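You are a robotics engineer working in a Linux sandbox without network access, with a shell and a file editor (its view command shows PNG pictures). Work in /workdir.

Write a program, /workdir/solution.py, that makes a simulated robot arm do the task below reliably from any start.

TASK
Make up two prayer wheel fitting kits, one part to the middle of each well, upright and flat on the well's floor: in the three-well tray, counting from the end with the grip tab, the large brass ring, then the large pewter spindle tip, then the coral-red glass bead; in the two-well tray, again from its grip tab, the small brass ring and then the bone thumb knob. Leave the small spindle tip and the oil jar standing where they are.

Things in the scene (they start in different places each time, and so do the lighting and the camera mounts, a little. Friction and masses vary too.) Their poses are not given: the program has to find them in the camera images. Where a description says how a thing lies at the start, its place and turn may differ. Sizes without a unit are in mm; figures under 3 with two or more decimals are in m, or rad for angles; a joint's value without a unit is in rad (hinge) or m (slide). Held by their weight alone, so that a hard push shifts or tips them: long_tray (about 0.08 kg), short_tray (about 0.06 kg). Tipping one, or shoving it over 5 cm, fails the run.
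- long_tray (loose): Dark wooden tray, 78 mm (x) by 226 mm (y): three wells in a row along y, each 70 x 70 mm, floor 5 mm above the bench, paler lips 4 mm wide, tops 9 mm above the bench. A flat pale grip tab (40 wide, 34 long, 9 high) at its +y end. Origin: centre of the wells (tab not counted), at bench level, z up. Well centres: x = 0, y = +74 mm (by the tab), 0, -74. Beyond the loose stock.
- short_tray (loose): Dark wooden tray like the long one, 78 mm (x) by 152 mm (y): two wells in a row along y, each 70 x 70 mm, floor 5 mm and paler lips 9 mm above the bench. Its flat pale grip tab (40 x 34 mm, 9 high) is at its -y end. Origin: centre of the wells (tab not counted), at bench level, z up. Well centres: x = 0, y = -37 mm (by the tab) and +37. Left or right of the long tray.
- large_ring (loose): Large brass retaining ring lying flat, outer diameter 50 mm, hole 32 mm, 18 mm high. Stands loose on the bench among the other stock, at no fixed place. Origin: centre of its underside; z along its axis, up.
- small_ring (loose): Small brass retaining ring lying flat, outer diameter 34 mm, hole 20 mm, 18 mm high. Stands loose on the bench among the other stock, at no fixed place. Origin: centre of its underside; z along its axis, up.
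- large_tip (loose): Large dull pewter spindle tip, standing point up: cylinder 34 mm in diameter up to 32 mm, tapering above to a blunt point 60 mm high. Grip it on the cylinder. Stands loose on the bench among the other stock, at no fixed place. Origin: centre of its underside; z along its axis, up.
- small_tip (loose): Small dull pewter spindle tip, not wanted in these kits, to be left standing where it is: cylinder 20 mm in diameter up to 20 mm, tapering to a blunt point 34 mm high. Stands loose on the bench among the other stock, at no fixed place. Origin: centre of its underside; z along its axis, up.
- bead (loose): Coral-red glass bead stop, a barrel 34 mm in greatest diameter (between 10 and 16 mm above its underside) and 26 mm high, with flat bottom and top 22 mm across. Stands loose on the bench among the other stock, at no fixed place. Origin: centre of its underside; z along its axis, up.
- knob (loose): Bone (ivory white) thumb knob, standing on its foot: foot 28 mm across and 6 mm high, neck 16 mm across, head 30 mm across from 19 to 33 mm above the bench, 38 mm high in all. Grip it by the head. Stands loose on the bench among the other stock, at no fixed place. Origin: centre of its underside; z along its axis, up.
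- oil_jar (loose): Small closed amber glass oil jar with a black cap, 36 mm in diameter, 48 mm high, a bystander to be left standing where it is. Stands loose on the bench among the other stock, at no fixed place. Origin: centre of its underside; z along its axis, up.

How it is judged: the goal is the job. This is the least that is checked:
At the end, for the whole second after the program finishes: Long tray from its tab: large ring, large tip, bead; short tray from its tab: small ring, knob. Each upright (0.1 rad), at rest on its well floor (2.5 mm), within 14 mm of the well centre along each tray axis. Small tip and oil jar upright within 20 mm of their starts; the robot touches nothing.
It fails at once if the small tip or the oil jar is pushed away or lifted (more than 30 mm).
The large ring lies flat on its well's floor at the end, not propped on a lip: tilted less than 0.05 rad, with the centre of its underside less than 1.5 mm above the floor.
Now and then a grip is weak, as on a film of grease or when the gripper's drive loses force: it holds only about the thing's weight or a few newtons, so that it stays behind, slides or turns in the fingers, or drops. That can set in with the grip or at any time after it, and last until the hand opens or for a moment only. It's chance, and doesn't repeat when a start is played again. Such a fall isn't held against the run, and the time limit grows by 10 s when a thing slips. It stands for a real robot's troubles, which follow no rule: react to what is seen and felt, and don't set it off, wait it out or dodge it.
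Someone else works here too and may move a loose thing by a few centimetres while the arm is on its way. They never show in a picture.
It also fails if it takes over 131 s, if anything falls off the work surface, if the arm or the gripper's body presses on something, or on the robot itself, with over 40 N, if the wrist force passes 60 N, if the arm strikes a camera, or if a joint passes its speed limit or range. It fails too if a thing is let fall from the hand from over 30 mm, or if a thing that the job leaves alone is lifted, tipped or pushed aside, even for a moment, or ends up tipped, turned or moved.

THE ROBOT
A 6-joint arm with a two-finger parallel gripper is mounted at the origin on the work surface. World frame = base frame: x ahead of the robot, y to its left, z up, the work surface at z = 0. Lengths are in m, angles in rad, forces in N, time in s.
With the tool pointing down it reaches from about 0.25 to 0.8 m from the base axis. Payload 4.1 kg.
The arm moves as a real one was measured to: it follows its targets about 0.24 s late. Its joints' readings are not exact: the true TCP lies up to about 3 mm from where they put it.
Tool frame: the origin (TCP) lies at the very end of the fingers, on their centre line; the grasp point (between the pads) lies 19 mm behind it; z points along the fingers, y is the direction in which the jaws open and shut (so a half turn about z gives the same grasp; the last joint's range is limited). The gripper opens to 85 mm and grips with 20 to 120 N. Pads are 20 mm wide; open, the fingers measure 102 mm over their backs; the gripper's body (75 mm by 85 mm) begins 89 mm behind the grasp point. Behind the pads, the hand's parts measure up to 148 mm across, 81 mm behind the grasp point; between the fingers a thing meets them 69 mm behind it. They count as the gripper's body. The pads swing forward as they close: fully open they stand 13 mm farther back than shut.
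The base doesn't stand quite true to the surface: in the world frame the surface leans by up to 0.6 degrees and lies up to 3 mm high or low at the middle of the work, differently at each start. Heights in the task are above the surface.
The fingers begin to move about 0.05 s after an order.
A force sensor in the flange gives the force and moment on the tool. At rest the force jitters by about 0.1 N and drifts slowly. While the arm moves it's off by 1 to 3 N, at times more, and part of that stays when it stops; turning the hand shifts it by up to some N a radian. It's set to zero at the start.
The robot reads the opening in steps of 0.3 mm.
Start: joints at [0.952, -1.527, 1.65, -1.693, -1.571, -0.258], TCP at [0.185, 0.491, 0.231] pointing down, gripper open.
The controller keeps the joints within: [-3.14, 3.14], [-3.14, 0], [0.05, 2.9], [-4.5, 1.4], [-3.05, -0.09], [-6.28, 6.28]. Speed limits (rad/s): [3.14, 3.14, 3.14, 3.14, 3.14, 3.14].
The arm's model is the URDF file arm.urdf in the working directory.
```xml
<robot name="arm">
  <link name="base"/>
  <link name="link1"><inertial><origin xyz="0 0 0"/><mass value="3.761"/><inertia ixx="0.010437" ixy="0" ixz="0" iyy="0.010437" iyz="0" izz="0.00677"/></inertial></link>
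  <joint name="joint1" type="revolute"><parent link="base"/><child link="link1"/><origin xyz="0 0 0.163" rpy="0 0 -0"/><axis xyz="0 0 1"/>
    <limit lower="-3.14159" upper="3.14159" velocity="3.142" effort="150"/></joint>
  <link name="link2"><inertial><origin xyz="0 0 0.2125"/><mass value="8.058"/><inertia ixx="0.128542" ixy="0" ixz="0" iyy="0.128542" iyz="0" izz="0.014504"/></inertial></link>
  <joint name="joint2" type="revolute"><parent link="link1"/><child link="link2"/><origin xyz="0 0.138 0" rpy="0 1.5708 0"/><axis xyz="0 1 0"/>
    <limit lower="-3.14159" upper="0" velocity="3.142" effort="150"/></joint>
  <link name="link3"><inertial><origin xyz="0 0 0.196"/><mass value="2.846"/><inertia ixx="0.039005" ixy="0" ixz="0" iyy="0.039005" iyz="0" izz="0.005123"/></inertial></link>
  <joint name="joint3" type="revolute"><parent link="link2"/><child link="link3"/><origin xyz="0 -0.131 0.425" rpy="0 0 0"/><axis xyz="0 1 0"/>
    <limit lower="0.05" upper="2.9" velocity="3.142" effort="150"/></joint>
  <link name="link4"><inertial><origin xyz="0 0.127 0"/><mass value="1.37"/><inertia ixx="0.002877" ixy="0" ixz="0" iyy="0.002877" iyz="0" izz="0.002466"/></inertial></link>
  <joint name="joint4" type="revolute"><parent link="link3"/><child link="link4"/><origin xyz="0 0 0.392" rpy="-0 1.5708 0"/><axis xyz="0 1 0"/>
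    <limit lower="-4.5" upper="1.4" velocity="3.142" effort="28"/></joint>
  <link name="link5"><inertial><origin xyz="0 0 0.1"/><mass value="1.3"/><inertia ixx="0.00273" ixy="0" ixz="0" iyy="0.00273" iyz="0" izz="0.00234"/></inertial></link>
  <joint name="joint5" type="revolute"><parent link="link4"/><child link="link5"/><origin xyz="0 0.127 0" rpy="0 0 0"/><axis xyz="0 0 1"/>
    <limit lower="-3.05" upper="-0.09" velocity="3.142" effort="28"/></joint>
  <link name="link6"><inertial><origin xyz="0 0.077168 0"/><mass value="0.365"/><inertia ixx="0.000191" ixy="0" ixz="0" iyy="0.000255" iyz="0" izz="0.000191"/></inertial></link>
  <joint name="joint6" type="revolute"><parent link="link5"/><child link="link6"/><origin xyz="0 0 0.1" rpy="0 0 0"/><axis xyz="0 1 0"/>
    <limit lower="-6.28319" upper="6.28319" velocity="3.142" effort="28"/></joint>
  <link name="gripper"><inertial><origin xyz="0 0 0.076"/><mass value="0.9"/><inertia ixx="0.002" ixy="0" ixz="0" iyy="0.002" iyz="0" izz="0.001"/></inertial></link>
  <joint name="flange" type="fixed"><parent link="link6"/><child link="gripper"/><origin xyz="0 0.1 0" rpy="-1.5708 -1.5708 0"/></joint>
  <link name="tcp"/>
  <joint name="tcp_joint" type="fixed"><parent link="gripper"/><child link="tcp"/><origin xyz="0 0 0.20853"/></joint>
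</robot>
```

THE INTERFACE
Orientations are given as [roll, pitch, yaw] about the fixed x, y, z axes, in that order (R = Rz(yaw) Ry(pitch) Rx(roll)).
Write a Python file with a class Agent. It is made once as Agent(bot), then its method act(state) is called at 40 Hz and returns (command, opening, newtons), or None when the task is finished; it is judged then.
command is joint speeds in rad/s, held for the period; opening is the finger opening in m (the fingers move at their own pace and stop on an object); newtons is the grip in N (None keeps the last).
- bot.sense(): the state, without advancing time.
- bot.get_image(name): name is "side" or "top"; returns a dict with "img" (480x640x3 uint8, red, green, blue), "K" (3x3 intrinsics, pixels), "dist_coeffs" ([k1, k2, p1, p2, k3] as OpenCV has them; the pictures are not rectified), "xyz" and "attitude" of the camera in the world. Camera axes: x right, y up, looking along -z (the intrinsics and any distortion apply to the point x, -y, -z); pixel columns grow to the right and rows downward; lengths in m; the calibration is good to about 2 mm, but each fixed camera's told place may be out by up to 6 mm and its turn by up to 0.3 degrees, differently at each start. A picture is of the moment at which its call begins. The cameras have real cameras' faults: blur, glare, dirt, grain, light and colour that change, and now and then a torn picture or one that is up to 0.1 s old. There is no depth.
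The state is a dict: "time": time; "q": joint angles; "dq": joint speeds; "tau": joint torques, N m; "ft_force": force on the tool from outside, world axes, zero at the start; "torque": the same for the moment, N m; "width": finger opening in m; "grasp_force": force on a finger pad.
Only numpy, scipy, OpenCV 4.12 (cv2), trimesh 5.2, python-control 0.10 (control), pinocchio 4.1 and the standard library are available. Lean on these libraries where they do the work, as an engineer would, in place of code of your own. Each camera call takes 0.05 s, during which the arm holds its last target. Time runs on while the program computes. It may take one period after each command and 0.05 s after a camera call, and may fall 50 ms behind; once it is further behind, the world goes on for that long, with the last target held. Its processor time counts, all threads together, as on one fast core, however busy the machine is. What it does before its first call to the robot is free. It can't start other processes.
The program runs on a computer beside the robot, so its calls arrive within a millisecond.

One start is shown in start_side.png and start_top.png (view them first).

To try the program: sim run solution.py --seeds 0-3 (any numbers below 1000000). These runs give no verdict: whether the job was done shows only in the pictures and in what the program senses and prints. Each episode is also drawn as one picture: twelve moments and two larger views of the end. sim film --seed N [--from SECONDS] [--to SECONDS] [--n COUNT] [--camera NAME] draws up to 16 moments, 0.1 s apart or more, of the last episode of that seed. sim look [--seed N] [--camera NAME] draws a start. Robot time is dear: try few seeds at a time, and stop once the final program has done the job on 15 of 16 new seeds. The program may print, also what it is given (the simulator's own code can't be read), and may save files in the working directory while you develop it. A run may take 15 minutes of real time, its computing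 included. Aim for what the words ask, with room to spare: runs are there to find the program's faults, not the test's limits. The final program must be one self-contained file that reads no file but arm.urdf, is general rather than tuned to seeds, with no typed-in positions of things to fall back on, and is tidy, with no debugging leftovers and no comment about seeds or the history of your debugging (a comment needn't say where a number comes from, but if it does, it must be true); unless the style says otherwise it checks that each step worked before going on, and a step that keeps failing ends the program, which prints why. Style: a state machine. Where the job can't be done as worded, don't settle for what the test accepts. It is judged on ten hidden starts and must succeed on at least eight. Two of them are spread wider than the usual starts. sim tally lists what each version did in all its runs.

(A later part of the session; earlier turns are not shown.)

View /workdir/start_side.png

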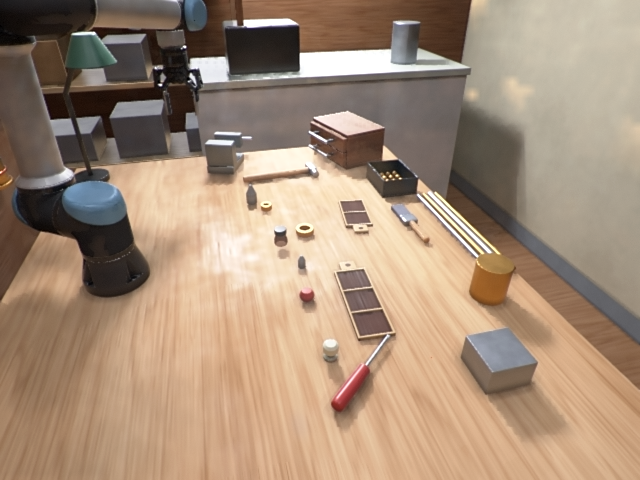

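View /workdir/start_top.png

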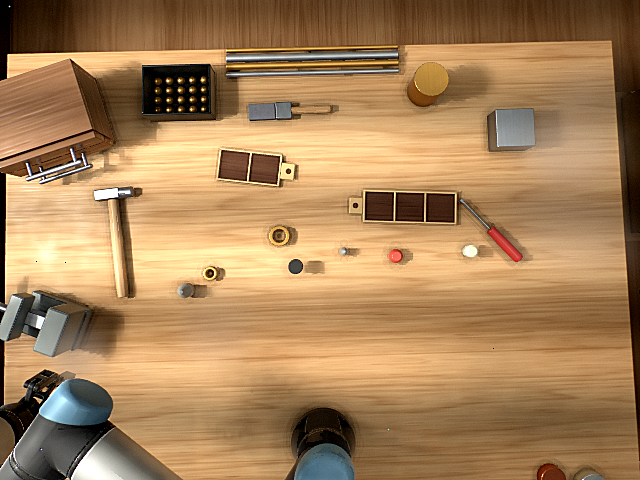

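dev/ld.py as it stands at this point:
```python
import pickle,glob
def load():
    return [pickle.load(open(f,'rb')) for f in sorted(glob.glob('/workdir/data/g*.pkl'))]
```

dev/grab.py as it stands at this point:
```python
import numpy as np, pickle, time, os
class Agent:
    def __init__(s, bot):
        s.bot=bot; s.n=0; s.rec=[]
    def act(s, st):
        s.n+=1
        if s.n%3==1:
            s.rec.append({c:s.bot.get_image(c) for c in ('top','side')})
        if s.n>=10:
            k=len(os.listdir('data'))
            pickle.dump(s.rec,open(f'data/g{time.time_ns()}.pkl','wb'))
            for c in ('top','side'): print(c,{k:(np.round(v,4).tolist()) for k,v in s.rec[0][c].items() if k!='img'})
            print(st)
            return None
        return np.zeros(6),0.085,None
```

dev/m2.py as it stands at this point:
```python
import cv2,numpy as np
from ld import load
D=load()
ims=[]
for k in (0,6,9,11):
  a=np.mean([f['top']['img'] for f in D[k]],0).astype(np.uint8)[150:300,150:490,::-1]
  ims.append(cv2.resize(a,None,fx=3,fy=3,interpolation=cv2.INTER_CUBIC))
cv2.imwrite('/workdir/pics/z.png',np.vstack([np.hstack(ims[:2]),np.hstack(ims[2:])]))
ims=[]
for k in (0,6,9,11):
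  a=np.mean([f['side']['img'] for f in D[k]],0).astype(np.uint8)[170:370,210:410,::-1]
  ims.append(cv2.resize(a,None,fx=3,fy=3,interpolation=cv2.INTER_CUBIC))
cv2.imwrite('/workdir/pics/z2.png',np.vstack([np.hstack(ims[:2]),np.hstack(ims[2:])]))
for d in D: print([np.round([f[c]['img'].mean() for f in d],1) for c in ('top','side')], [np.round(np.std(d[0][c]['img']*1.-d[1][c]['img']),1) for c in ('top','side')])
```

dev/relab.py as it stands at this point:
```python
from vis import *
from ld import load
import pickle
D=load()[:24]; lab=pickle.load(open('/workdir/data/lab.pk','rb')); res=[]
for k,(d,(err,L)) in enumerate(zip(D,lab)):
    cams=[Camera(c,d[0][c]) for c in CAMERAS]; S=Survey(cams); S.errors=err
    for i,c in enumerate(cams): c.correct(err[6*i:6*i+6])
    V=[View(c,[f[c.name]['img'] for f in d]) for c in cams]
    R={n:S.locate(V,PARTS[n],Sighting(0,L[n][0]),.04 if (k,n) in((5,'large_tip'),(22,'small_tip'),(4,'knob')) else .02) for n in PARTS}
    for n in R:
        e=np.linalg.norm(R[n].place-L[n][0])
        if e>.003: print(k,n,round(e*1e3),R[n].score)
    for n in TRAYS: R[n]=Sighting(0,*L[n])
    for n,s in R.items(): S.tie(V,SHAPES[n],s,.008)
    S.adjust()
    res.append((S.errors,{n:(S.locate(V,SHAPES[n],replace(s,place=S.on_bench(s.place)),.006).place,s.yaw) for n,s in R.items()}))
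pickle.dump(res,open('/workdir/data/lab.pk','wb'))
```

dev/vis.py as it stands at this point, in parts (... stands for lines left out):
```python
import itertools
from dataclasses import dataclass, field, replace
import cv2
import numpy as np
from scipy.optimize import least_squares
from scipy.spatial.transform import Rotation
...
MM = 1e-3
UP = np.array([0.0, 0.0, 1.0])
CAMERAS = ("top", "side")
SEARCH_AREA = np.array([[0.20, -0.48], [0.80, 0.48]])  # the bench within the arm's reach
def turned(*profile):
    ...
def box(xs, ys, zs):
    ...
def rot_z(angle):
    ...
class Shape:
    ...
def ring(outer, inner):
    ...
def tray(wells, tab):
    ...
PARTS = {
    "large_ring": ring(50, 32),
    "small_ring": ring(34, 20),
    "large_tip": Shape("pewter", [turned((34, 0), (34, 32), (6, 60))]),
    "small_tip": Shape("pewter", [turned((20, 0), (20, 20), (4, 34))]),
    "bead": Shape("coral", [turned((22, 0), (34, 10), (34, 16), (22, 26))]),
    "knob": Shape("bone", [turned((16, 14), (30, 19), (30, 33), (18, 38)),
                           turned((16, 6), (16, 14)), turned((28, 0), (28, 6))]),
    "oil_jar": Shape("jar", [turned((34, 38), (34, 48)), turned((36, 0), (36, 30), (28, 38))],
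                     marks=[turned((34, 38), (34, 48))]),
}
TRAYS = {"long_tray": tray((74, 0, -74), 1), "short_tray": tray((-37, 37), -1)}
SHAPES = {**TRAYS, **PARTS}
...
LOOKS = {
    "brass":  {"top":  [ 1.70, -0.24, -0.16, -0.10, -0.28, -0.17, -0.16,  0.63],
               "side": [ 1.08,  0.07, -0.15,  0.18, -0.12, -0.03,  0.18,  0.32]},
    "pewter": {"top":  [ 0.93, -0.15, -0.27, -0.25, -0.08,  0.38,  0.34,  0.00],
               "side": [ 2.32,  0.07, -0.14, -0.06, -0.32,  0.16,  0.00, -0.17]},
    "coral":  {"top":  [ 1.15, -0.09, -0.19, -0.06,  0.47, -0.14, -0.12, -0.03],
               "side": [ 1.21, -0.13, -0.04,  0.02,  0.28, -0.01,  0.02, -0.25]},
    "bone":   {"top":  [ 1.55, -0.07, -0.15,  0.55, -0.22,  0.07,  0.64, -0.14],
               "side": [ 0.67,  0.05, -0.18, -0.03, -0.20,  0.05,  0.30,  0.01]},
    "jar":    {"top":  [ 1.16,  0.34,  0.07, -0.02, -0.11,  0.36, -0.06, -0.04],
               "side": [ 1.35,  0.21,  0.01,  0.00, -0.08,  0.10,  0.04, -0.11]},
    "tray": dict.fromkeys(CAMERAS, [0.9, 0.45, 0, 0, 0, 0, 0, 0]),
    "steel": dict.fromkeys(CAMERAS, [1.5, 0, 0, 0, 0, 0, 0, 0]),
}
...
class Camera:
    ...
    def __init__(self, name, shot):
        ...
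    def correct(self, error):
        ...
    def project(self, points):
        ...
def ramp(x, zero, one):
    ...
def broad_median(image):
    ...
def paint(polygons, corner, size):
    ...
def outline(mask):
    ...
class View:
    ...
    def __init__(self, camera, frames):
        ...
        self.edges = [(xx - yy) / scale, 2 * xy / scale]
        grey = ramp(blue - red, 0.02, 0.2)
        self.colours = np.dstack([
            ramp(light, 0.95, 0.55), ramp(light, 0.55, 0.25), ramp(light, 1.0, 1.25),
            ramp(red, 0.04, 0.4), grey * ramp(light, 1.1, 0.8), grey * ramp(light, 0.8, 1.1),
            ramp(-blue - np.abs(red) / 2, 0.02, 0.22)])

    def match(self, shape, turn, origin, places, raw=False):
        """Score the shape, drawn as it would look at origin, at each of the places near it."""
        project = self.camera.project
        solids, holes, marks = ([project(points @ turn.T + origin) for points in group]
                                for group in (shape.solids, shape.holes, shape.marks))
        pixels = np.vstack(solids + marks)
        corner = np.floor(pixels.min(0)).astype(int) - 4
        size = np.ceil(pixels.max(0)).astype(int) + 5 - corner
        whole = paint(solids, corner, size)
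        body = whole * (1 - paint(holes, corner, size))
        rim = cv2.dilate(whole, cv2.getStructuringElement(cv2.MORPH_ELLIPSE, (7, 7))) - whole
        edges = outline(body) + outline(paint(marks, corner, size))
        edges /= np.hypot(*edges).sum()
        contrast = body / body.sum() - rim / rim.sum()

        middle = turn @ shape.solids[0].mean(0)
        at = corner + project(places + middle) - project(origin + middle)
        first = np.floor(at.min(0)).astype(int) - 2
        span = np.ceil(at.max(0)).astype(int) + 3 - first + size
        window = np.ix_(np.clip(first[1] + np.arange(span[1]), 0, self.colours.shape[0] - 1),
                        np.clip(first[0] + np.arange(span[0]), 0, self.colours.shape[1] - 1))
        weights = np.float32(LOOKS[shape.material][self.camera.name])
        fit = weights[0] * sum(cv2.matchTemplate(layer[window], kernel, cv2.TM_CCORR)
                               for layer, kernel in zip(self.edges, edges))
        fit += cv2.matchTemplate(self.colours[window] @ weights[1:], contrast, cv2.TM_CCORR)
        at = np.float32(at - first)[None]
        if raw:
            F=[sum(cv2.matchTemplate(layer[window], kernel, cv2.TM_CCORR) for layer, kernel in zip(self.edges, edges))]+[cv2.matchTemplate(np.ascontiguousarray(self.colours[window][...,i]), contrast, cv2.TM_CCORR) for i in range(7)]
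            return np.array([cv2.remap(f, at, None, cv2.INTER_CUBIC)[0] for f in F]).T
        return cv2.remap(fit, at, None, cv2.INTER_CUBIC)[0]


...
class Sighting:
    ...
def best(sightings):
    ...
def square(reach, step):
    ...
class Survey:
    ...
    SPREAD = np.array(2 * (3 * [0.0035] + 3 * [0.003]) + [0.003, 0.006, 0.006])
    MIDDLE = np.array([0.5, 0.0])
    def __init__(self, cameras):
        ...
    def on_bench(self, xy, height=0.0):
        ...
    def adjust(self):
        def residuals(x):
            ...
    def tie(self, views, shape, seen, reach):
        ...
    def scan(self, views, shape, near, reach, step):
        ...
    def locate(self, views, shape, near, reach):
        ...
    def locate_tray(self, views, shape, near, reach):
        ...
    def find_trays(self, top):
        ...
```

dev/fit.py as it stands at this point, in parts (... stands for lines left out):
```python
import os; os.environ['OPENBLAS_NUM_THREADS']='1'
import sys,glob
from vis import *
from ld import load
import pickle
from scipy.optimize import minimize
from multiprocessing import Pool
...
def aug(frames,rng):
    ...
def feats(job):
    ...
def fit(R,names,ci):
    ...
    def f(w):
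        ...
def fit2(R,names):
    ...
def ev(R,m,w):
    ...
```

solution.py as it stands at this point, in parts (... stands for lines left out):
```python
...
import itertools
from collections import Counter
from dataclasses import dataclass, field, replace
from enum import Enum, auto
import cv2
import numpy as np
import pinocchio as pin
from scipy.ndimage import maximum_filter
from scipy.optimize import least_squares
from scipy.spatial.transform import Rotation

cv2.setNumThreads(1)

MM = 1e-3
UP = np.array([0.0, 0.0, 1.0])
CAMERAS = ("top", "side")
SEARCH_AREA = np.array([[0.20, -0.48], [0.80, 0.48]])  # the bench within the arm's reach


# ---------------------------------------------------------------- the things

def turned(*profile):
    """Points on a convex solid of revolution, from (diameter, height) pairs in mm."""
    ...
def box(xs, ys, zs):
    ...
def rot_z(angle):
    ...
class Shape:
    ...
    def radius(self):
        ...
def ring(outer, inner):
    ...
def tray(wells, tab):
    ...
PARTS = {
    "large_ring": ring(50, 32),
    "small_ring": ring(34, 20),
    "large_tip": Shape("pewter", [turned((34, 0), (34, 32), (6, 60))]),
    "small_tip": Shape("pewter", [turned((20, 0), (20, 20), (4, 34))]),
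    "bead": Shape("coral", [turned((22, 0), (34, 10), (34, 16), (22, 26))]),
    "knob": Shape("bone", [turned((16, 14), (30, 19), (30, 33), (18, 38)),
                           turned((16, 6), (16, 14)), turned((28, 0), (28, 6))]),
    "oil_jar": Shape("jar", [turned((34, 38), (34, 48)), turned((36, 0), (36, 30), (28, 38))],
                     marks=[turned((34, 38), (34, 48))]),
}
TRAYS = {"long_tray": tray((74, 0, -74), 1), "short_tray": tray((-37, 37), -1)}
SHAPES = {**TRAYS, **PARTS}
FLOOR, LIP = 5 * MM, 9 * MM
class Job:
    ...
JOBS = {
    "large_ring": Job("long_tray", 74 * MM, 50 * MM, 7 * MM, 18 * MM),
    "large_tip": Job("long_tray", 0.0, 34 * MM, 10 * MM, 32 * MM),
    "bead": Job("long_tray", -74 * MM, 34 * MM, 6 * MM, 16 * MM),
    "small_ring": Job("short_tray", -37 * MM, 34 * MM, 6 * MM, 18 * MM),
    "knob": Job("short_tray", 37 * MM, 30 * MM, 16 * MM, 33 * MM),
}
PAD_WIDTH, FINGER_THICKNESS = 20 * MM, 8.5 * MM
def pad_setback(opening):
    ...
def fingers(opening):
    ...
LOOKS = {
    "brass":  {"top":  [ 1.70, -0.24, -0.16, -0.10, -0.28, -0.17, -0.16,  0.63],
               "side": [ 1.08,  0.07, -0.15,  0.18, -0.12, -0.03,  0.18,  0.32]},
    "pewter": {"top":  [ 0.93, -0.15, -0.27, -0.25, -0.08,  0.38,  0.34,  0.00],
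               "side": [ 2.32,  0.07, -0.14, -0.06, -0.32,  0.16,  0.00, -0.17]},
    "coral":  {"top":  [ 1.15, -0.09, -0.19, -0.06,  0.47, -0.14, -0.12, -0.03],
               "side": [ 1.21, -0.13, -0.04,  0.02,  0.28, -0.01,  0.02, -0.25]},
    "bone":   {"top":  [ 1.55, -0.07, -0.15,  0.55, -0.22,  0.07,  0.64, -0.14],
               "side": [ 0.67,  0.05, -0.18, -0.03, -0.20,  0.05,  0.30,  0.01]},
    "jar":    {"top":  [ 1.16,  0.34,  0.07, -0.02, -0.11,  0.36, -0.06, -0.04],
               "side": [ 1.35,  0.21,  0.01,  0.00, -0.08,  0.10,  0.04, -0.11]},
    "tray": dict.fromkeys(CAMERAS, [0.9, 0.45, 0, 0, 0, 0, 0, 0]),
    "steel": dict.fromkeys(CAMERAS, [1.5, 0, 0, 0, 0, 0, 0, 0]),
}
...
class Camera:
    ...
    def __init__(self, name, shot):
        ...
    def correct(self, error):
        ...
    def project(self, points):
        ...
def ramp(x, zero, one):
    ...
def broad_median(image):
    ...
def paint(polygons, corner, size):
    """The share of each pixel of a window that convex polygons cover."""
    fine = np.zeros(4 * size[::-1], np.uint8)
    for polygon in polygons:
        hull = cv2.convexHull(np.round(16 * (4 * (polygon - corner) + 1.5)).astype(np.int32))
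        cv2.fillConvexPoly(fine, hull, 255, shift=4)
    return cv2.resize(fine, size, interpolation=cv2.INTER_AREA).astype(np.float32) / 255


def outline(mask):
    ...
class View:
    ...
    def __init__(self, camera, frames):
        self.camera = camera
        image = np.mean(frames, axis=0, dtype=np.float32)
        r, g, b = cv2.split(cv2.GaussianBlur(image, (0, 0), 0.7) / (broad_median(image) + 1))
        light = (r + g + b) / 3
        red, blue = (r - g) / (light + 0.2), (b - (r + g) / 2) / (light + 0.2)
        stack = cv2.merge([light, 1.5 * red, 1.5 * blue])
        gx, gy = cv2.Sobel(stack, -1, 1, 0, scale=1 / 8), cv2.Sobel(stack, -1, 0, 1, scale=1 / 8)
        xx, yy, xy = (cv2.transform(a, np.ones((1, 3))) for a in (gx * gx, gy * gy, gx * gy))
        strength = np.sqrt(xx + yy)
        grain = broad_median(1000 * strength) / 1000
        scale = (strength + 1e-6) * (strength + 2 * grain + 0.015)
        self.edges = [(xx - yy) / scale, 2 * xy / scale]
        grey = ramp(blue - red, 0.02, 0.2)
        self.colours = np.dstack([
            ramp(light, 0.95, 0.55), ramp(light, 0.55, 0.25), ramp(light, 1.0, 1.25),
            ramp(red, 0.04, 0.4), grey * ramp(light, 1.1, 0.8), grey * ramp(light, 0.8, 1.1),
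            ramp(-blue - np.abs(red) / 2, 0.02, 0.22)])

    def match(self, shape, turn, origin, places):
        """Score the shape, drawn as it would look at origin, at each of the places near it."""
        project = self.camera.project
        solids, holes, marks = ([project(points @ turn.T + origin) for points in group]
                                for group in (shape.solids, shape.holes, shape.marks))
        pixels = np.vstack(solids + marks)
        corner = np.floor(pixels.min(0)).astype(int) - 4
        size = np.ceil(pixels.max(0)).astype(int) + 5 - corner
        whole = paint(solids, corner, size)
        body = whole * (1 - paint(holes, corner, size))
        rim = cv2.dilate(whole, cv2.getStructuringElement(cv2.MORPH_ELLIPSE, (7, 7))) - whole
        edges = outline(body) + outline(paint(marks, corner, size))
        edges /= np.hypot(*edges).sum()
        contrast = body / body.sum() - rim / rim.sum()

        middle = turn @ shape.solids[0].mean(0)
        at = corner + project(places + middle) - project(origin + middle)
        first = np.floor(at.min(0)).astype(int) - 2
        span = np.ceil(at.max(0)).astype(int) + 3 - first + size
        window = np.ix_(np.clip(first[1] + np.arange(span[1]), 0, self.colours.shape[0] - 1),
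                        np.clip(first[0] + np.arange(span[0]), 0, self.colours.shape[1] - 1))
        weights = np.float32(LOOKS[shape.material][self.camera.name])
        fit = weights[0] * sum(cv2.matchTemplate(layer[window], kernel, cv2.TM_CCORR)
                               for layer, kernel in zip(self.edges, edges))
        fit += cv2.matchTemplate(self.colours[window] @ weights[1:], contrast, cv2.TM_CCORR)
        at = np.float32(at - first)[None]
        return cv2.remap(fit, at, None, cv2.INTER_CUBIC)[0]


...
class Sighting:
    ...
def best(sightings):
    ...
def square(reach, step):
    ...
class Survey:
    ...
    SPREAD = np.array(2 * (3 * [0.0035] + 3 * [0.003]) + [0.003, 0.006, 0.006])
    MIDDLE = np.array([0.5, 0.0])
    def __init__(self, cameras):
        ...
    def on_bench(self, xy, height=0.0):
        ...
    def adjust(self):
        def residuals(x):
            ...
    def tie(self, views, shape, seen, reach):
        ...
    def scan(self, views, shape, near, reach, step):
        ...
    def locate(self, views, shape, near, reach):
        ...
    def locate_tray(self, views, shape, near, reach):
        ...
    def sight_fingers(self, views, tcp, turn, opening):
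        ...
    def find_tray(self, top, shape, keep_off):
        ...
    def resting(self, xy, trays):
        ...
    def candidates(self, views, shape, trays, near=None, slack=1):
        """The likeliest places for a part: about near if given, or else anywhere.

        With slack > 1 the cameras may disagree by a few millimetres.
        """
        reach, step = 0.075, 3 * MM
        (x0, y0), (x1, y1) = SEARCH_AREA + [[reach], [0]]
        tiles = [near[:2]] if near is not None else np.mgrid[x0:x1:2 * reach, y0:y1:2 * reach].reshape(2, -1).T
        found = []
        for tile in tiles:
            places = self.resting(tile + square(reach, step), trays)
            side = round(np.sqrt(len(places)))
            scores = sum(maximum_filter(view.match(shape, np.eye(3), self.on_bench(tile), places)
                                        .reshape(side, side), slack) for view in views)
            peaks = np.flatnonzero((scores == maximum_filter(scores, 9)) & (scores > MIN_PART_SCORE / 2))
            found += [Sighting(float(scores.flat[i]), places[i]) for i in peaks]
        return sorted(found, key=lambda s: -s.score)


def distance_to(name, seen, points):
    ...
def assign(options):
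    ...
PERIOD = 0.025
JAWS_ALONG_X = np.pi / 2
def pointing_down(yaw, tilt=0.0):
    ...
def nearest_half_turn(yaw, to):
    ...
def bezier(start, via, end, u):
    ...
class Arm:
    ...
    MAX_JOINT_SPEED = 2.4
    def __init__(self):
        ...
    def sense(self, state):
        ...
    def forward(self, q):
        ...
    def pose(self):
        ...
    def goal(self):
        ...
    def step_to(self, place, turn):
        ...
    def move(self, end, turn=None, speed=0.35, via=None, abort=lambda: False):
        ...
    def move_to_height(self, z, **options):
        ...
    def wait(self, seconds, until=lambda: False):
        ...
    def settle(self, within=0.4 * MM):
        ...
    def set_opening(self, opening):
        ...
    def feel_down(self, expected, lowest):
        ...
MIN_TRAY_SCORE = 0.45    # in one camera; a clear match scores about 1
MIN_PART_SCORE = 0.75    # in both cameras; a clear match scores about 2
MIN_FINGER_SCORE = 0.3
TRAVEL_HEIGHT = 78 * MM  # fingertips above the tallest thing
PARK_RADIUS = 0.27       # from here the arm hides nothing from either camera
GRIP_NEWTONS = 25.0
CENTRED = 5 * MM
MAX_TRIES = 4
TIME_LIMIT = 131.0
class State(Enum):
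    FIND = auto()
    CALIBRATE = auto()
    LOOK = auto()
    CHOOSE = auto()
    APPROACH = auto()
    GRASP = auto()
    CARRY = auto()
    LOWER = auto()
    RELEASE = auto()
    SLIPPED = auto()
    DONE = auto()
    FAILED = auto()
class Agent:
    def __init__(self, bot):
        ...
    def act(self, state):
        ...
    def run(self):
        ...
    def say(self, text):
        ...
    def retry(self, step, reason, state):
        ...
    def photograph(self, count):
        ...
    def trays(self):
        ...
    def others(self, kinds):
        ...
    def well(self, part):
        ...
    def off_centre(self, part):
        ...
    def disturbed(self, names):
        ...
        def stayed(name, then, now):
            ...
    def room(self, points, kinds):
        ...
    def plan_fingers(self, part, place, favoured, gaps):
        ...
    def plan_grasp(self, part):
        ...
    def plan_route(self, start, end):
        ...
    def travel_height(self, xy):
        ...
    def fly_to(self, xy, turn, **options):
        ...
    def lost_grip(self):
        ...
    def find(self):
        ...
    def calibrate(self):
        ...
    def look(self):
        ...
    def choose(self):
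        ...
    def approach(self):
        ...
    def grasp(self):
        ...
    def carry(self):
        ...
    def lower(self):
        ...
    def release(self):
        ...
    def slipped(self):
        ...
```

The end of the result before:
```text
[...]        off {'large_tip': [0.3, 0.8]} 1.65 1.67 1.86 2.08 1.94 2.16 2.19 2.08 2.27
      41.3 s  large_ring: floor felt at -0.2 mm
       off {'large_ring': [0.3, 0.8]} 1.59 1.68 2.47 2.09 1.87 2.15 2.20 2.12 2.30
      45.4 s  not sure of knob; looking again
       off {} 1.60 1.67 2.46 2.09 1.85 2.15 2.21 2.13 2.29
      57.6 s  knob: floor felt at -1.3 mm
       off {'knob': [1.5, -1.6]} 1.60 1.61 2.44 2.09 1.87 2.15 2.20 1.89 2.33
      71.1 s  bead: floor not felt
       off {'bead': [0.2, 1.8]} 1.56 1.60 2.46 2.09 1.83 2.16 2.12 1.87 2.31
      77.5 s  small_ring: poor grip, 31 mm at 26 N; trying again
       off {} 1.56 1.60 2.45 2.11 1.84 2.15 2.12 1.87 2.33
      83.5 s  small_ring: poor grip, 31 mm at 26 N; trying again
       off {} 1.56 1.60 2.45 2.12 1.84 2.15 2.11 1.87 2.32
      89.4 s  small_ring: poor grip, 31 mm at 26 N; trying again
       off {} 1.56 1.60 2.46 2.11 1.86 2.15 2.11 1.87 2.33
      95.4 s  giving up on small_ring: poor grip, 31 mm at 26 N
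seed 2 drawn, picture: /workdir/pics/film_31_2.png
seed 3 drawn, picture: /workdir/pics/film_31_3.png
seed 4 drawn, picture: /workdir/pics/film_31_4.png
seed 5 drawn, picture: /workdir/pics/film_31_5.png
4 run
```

```bash
cd /workdir; cat > dev/show.py <<'E'
import sys,pickle,numpy as np,cv2
sys.path.insert(0,'/workdir')
from solution import *
def get(i):
    log,shots,err,tg=pickle.load(open(f'/workdir/data/run{i}.pk','rb'))
    cams=[Camera(c,shots[0]['sh'][c][0]) for c in CAMERAS]; S=Survey(cams); S.errors=err
    for i,c in enumerate(cams): c.correct(err[6*i:6*i+6])
    return np.array(log),shots,S,tg
def views(S,sh): return [View(c,sh['sh'][c.name][1]) for c in S.cameras]
def draw(S,sh,things,k=2):
    out=[]
    for c,(x0,y0) in zip(S.cameras,((110,110),(130,150))):
        a=cv2.resize(sh['sh'][c.name][1][0][y0:y0+230,x0:x0+420,::-1],None,fx=k,fy=k,interpolation=cv2.INTER_CUBIC)
        for n,(p,yaw) in things.items():
            for s in SHAPES[n].solids: cv2.polylines(a,[cv2.convexHull(((c.project(s@rot_z(yaw).T+p)-[x0,y0]+.5)*k).astype(np.int32))],True,(0,255,0))
            cv2.putText(a,n,tuple(((c.project(p)[0]-[x0-8,y0])*k).astype(int)),0,.4,(255,0,0))
        out.append(a)
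    return np.hstack(out)
if __name__=='__main__':
    ims=[]
    for a in sys.argv[1:]:
        i,k=a.split(':'); log,shots,S,_=get(i); sh=[s for s in shots if 'things' in s][int(k)]
        ims.append(draw(S,sh,sh['things']))
    cv2.imwrite('/workdir/pics/z.png',np.vstack(ims))
E
python3 dev/show.py 38335920:0 38350479:2
cat > dev/t6.py <<'E'
from show import *
np.set_printoptions(precision=1,suppress=True,linewidth=200)
for i in ('23965347','38336263','38350479','38349466'):
    L=get(i)[0]; on=L[:,8]>15; e=np.flatnonzero(np.diff(on*1)==1)
    print(i,[(round(float(L[j,0]),1),(L[[j,j+8],7]*1e3).round(1).tolist()) for j in e])
L=get('38350479')[0]
for r in L[(L[:,0]>43.6)&(L[:,0]<44.5)]: print(r*[1,1e3,1e3,1e3,1,1,1,1e3,1,1e3,10,10,10])
E
python3 dev/t6.py
```

View /workdir/pics/z.png

```text
23965347 [(18.6, [29.3, 27.6]), (30.7, [33.6, 32.4]), (44.9, [49.4, 47.6]), (59.9, [33.3, 31.9]), (72.7, [33.3, 31.3])]
38336263 [(20.9, [29.3, 27.8]), (34.4, [49.4, 48.2]), (45.9, [33.3, 31.9]), (59.4, [33.3, 31.3]), (71.4, [33.3, 31.9])]
38350479 [(18.7, [33.3, 31.3]), (31.3, [33.3, 31.9]), (43.9, [33.3, 30.7]), (49.3, [33.3, 30.7]), (54.7, [33.3, 30.7]), (60.2, [33.3, 30.7])]
38349466 [(20.7, [33.3, 31.9]), (34.2, [49.4, 47.6]), (50.1, [29.3, 27.6]), (63.5, [33.3, 31.3]), (77.0, [33.3, 30.7]), (83.0, [33.3, 30.7]), (89.0, [33.3, 30.7]), (94.9, [33.3, 30.7])]
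[ 43.6 408.6 110.2   9.7   1.   -0.4   0.4  58.    0.   58.   -0.1  -0.5   0.1]
[ 43.6 408.6 110.2   9.6   0.7  -0.3   0.4  58.    0.    0.   -0.1  -0.4   0.1]
[ 43.7 408.6 110.2   9.4   0.8  -0.2   0.5  58.    0.    0.   -0.1  -0.3   0.2]
[ 43.7 408.6 110.2   9.3   0.9  -0.2   0.3  58.    0.    0.    0.   -0.5  -0.1]
[ 43.7 408.6 110.2   9.2   1.1  -0.3   0.1  55.7   0.    0.   -0.1  -0.4   0.2]
[ 43.7 408.6 110.2   9.2   1.1  -0.2   0.3  51.9   0.    0.   -0.   -0.4   0.1]
[ 43.8 408.6 110.2   9.1   1.1  -0.4   0.1  48.2   0.    0.   -0.   -0.4   0.1]
[ 43.8 408.6 110.2   9.1   1.   -0.3   0.1  44.5   0.    0.   -0.2  -0.4   0.1]
[ 43.8 408.6 110.2   9.1   1.   -0.4   0.2  40.8   0.    0.   -0.1  -0.5   0. ]
[ 43.8 408.6 110.2   9.    1.1  -0.3   0.2  37.    0.    0.   -0.1  -0.4   0. ]
[ 43.9 408.6 110.2   9.    0.9  -0.5   0.3  33.3   0.2   0.   -0.1   0.1   0.1]
[ 43.9 408.8 110.2   9.1   1.   -1.   11.8  30.7  25.    0.   -0.4   2.9   0.1]
[ 43.9 409.  110.2   9.3   0.5  -0.6   5.8  30.7  24.7   0.   -0.    2.8   0. ]
[ 43.9 408.9 110.2   9.3   0.2  -0.4   6.8  30.7  24.8   0.    0.    2.4   0.2]
[ 44.  408.9 110.2   9.3   0.2  -0.4   7.1  30.7  24.8   0.    0.    2.9   0.1]
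[ 44.  409.  110.2   9.3   0.2  -0.3   7.2  30.7  24.8   0.    0.    3.2   0.1]
[ 44.  409.  110.2   9.3   0.1  -0.4   7.4  30.7  24.8   0.   -0.    3.4   0.1]
[ 44.  409.  110.2   9.3  -0.2  -0.5   7.4  30.7  24.8   0.   -0.    3.4   0.1]
[ 44.1 409.  110.2   9.3  -0.1  -0.4   7.5  30.7  24.8   0.    0.    3.6   0.1]
[ 44.1 408.9 110.2   9.2  -0.1  -0.1   7.5  30.7  24.8  58.   -0.1   3.7   0. ]
[ 44.1 409.  110.2   9.2  -0.1  -0.4   7.4  30.7  24.8  58.   -0.    3.7   0.1]
[ 44.1 409.  110.2   9.3  -0.2  -0.5   7.4  30.7  24.8  58.    0.2   3.8   0. ]
[ 44.2 408.9 110.2   9.2   1.1  -0.4   0.   33.3   0.1  58.   -0.2  -0.3   0. ]
[ 44.2 408.7 110.2   9.    0.9  -0.5   0.3  36.7   0.   58.   -0.1  -0.3   0.1]
[ 44.2 408.7 110.2   9.    0.8  -0.4   0.2  40.5   0.   58.   -0.1  -0.3   0. ]
[ 44.2 408.6 110.2   8.9   0.9  -0.1  -0.1  44.2   0.   58.   -0.2  -0.5   0. ]
[ 44.3 408.6 110.2   8.9   1.   -0.6  -0.1  47.9   0.   58.   -0.1  -0.2   0.1]
[ 44.3 408.6 110.2   8.9   1.   -0.3   0.2  51.7   0.   58.   -0.2  -0.4   0.1]
[ 44.3 408.6 110.2   8.9   0.9  -0.4   0.2  55.4   0.   58.   -0.   -0.3   0.1]
[ 44.3 408.6 110.2   8.9   0.8  -0.6   0.1  57.7   0.   58.   -0.1  -0.5  -0. ]
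[ 44.4 408.6 110.2   8.9   1.   -0.5   0.3  58.    0.   58.    0.   -0.4   0.1]
[ 44.4 408.6 110.2   8.9   0.9  -0.2   0.2  58.    0.   58.   -0.1  -0.5  -0.1]
[ 44.4 408.6 110.2   8.9   0.8  -0.2   0.1  58.    0.   58.   -0.1  -0.4   0.1]
[ 44.4 408.6 110.2   8.9   0.7  -0.3  -0.2  58.    0.   58.   -0.1  -0.5   0. ]
[ 44.5 408.5 110.2   9.    1.   -0.3  -0.3  58.    0.   58.    0.1  -0.3   0.1]
[ 44.5 408.5 110.2   9.2   1.   -0.3  -0.4  58.    0.   58.   -0.1  -0.4   0.2]
```

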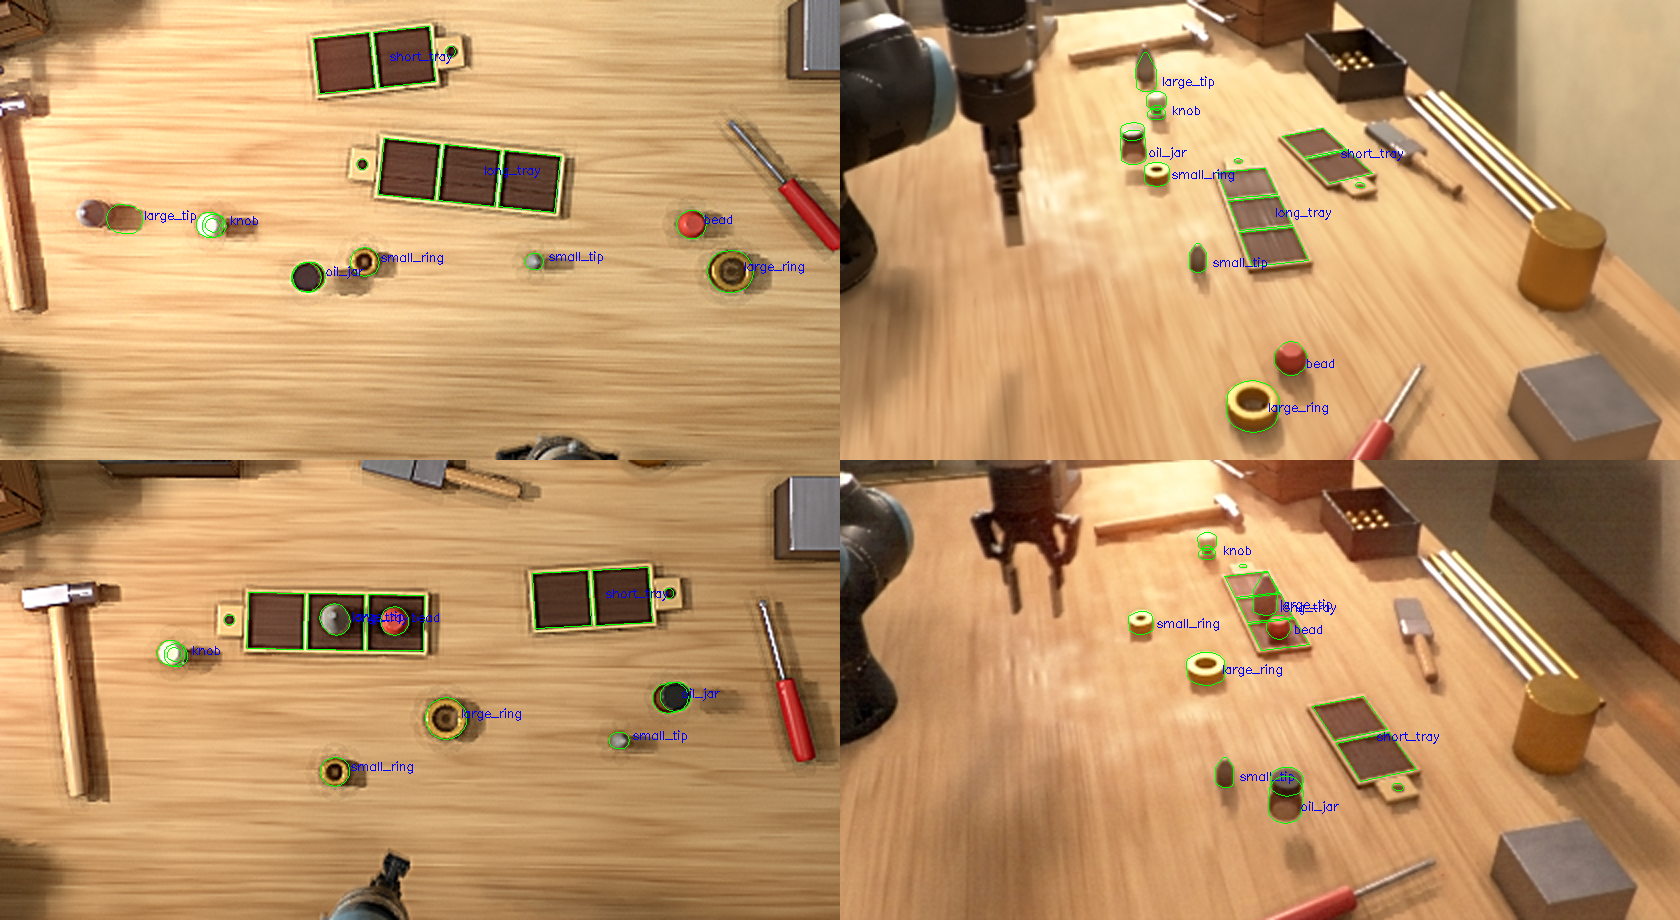

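```bash
cd /workdir; cat > dev/t7.py <<'E'
from show import *
log,shots,S,_=get('38335920'); sh=[s for s in shots if 'things' in s][0]; V=views(S,sh)
p=sh['things']['large_tip'][0]; print(p)
for dy in np.arange(0,.06,.005):
    s=[S.scan(v,PARTS['large_tip'],Sighting(0,p+[0,dy,0]),.004,.002) for v in (V,V[:1],V[1:])]; print([(round(a.score,2),a.place[:2].round(3)) for a in s])
E
python3 dev/t7.py
```

```text
[ 0.4876      0.378      -0.00162998]
[(1.29, array([0.488, 0.378])), (0.25, array([0.488, 0.378])), (1.06, array([0.488, 0.382]))]
[(1.3, array([0.488, 0.379])), (0.24, array([0.49 , 0.379])), (1.06, array([0.488, 0.379]))]
[(1.15, array([0.49 , 0.384])), (0.14, array([0.49 , 0.384])), (1.04, array([0.488, 0.384]))]
[(1.06, array([0.49 , 0.389])), (0.1, array([0.492, 0.397])), (0.99, array([0.49 , 0.389]))]
[(1.01, array([0.49 , 0.394])), (0.11, array([0.492, 0.4  ])), (0.94, array([0.49 , 0.394]))]
[(0.96, array([0.492, 0.399])), (0.11, array([0.492, 0.399])), (0.85, array([0.492, 0.399]))]
[(0.92, array([0.492, 0.404])), (0.2, array([0.492, 0.412])), (0.82, array([0.492, 0.404]))]
[(0.94, array([0.492, 0.415])), (0.3, array([0.492, 0.417])), (0.78, array([0.492, 0.409]))]
[(0.93, array([0.492, 0.414])), (0.3, array([0.492, 0.416])), (0.67, array([0.492, 0.414]))]
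[(0.82, array([0.492, 0.419])), (0.27, array([0.492, 0.419])), (0.55, array([0.492, 0.419]))]
[(0.59, array([0.492, 0.424])), (0.19, array([0.492, 0.424])), (0.4, array([0.492, 0.424]))]
[(0.37, array([0.492, 0.429])), (0.12, array([0.492, 0.429])), (0.26, array([0.492, 0.429]))]
```

```bash
cd /workdir; cat > dev/t7.py <<'E'
from show import *
log,shots,S,_=get('38335920'); sh=[s for s in shots if 'things' in s][0]; V=views(S,sh)
p=S.on_bench([.492,.416]); rows=[]
for v in V:
    c=v.camera; u=c.project(p+[0,0,.02])[0].round().astype(int)-20; sl=np.s_[u[1]:u[1]+40,u[0]:u[0]+40]
    ims=[sh['sh'][c.name][1][0][sl][...,::-1]]+[np.dstack(3*[np.uint8(np.clip(a[sl],0,1)*255)]) for a in (np.hypot(*v.edges),v.colours[...,0],v.colours[...,4]+v.colours[...,5])]
    r=[]
    for a in ims:
        a=cv2.resize(a,None,fx=10,fy=10,interpolation=cv2.INTER_NEAREST)
        for s in PARTS['large_tip'].solids: cv2.polylines(a,[cv2.convexHull(((c.project(s+p)-u+.5)*10).astype(np.int32))],True,(0,255,0))
        r.append(a)
    rows.append(np.hstack(r))
cv2.imwrite('/workdir/pics/z.png',np.vstack(rows))
# size study
from ld import load
import solution
D=load()[:24]; lab=pickle.load(open('/workdir/data/lab.pk','rb'))
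for m in solution.LOOKS: solution.LOOKS[m]=dict.fromkeys(CAMERAS,[1,0,0,0,0,0,0,0])
R={}
for k,(d,(err,L)) in enumerate(zip(D,lab)):
    cams=[Camera(c,d[0][c]) for c in CAMERAS]; S=Survey(cams); S.errors=err
    for i,c in enumerate(cams): c.correct(err[6*i:6*i+6])
    V=[View(c,[f[c.name]['img'] for f in d]) for c in cams]
    for n,s in PARTS.items():
        def sh(a,e):
            a=a.copy(); r=np.hypot(a[:,0],a[:,1]); a[:,:2]*=(np.maximum(r+e,1e-4)/r)[:,None]; return a
        R.setdefault(n,[]).append([[S.locate([v],replace(s,solids=[sh(a,e) for a in s.solids],marks=[sh(a,e) for a in s.marks]),Sighting(0,L[n][0]),.004).score for e in np.arange(-3,2.1,1)*MM] for v in V])
for n in R: print(n,np.mean(R[n],0).round(2).tolist())
E
python3 dev/t7.py
```

View /workdir/pics/z.png

```text
large_ring [[0.58, 0.6, 0.61, 0.6, 0.58, 0.55], [0.6, 0.61, 0.62, 0.62, 0.6, 0.57]]
small_ring [[0.58, 0.59, 0.6, 0.59, 0.58, 0.55], [0.51, 0.52, 0.52, 0.51, 0.5, 0.47]]
large_tip [[0.48, 0.54, 0.56, 0.54, 0.48, 0.41], [0.59, 0.6, 0.6, 0.58, 0.53, 0.48]]
small_tip [[0.57, 0.57, 0.56, 0.52, 0.46, 0.38], [0.59, 0.63, 0.62, 0.59, 0.54, 0.47]]
bead [[0.68, 0.73, 0.75, 0.73, 0.66, 0.56], [0.62, 0.65, 0.66, 0.65, 0.63, 0.58]]
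knob [[0.67, 0.68, 0.67, 0.63, 0.55, 0.45], [0.26, 0.29, 0.31, 0.33, 0.34, 0.33]]
oil_jar [[0.67, 0.7, 0.71, 0.66, 0.59, 0.5], [0.54, 0.55, 0.54, 0.51, 0.46, 0.41]]
```

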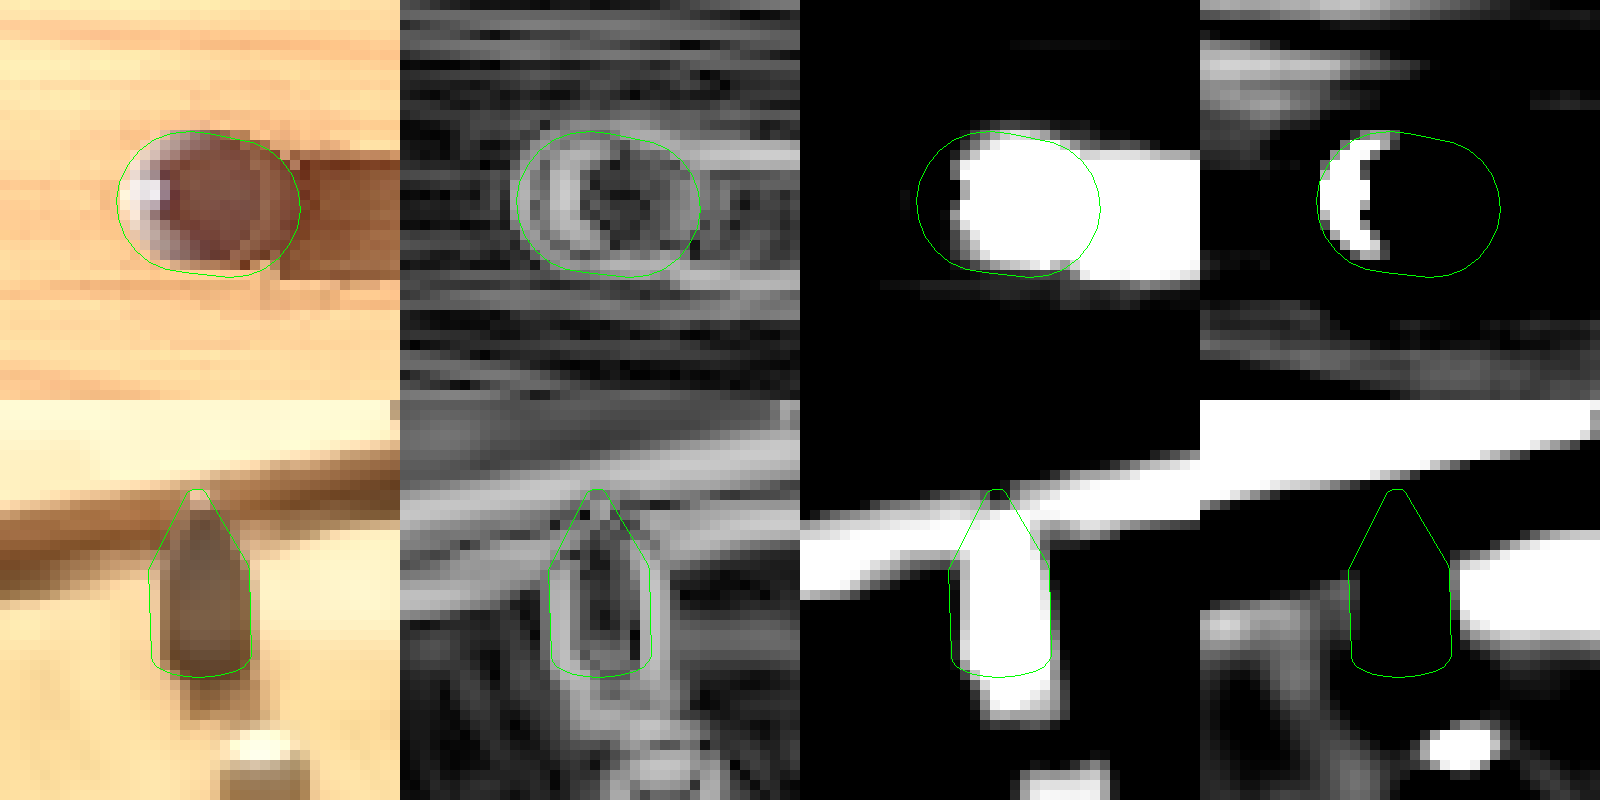

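```bash
cd /workdir; sim run dev/grab.py --seeds 100-139 | tail -1
python3 - <<'E'
s=open('solution.py').read()
s=s.replace("grey = ramp(blue - red, 0.02, 0.2)","grey = ramp(blue - red / 4, 0.0, 0.18)")
s=s.replace("""    return cv2.resize(fine, size,""","""    fine = cv2.erode(fine, np.ones((3, 3), np.uint8))  # bloom makes things look a little smaller
    return cv2.resize(fine, size,""")
s=s.replace("""        (x0, y0), (x1, y1) = SEARCH_AREA + [[reach], [0]]
        tiles = [near[:2]] if near is not None else np.mgrid[x0:x1:2 * reach, y0:y1:2 * reach].reshape(2, -1).T
""","""        (x0, y0), (x1, y1) = SEARCH_AREA + [[reach], [-reach]]
        tiles = [near[:2]] if near is not None else np.mgrid[x0:x1:4j, y0:y1:7j].reshape(2, -1).T
""")
s=s.replace("[[0.20, -0.48], [0.80, 0.48]]","[[0.22, -0.50], [0.80, 0.50]]")
open('solution.py','w').write(s)
E
cat > dev/vis.py <<'E'
import sys,types,re
src=open('/workdir/solution.py').read()
src=src.replace('def match(self, shape, turn, origin, places):','def match(self, shape, turn, origin, places, raw=False):').replace("        return cv2.remap(fit,","""        if raw:
            F=[sum(cv2.matchTemplate(layer[window], kernel, cv2.TM_CCORR) for layer, kernel in zip(self.edges, edges))]+[cv2.matchTemplate(np.ascontiguousarray(self.colours[window][...,i]), contrast, cv2.TM_CCORR) for i in range(7)]
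            return np.array([cv2.remap(f, at, None, cv2.INTER_CUBIC)[0] for f in F]).T
        return cv2.remap(fit,""")
exec(src)
E
cat > dev/findall.py <<'E'
import os; os.environ['OPENBLAS_NUM_THREADS']='1'
import sys,pickle,time
os.chdir('/workdir')
from vis import *
from ld import load
from multiprocessing import Pool
D=load()
def one(k):
    d=D[k]
    class B:
        n=0
        def get_image(s,c): s.n+=1; return d[(s.n//2)%4][c]
    a=Agent(B()); a.arm.sense({'q':np.zeros(6),'time':k}); g=a.find(); t=time.process_time()
    try:
        while 1: next(g)
    except StopIteration as e: st=e.value
    if st!=State.CALIBRATE: return None
    S=a.survey; V=a.views; R={}
    for n,s in a.things.items():
        s=replace(s,place=S.on_bench(s.place)); R[n]=S.locate(V,SHAPES[n],s,.01)
    mg={}
    for n in PARTS:
        c=[s for s in S.candidates(V,PARTS[n],a.trays,slack=3) if a.room(s.place,TRAYS)>.005 and all(np.linalg.norm(s.place-R[m].place)>(.012 if m==n else PARTS[m].radius+PARTS[n].radius-.006) for m in PARTS)]
        mg[n]=a.things[n].score-(c[0].score if c else .37)
    row=[]
    for c in S.cameras:
      for n in PARTS:
        u=c.project(R[n].place+[0,0,.02])[0]
        row.append(cv2.resize(cv2.getRectSubPix(d[0][c.name]['img'],(30,30),tuple(u)),(60,60))[...,::-1])
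    return (S.errors,{n:(s.place,s.yaw) for n,s in R.items()}),np.hstack(row),{n:(a.things[n].score,mg.get(n,9)) for n in R}
with Pool(4) as p: O=p.map(one,range(len(D)))
print('failed',[k for k,o in enumerate(O) if o is None])
print(sorted([(round(m,2),round(s,2),k,n) for k,o in enumerate(O) if o for n,(s,m) in o[2].items()])[:12])
print({n:round(min(o[2][n][0] for o in O if o),2) for n in SHAPES})
ims=[o[1] if o else np.zeros((60,840,3),np.uint8) for o in O[int(sys.argv[1]):]]; h=len(ims)//2
cv2.imwrite('/workdir/pics/z.png',np.hstack([np.vstack(ims[:h]),np.vstack(ims[h:2*h])]))
pickle.dump([o and o[0] for o in O],open('/workdir/data/found.pk','wb'))
E
python3 dev/findall.py 24
```

View /workdir/pics/z.png

```text
40 run
failed []
[(-0.04, 1.44, 60, 'knob'), (-0.01, 1.49, 49, 'small_tip'), (-0.0, 1.16, 55, 'large_tip'), (0.04, 1.77, 38, 'knob'), (0.06, 1.75, 49, 'knob'), (0.1, 1.15, 9, 'knob'), (0.14, 1.72, 44, 'knob'), (0.14, 1.89, 14, 'knob'), (0.15, 1.3, 5, 'large_tip'), (0.18, 1.59, 11, 'small_tip'), (0.21, 1.52, 3, 'small_tip'), (0.24, 1.4, 62, 'small_tip')]
{'long_tray': 1.28, 'short_tray': 1.16, 'large_ring': 1.66, 'small_ring': 1.4, 'large_tip': 1.14, 'small_tip': 1.4, 'bead': 1.46, 'knob': 1.15, 'oil_jar': 1.84}
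```

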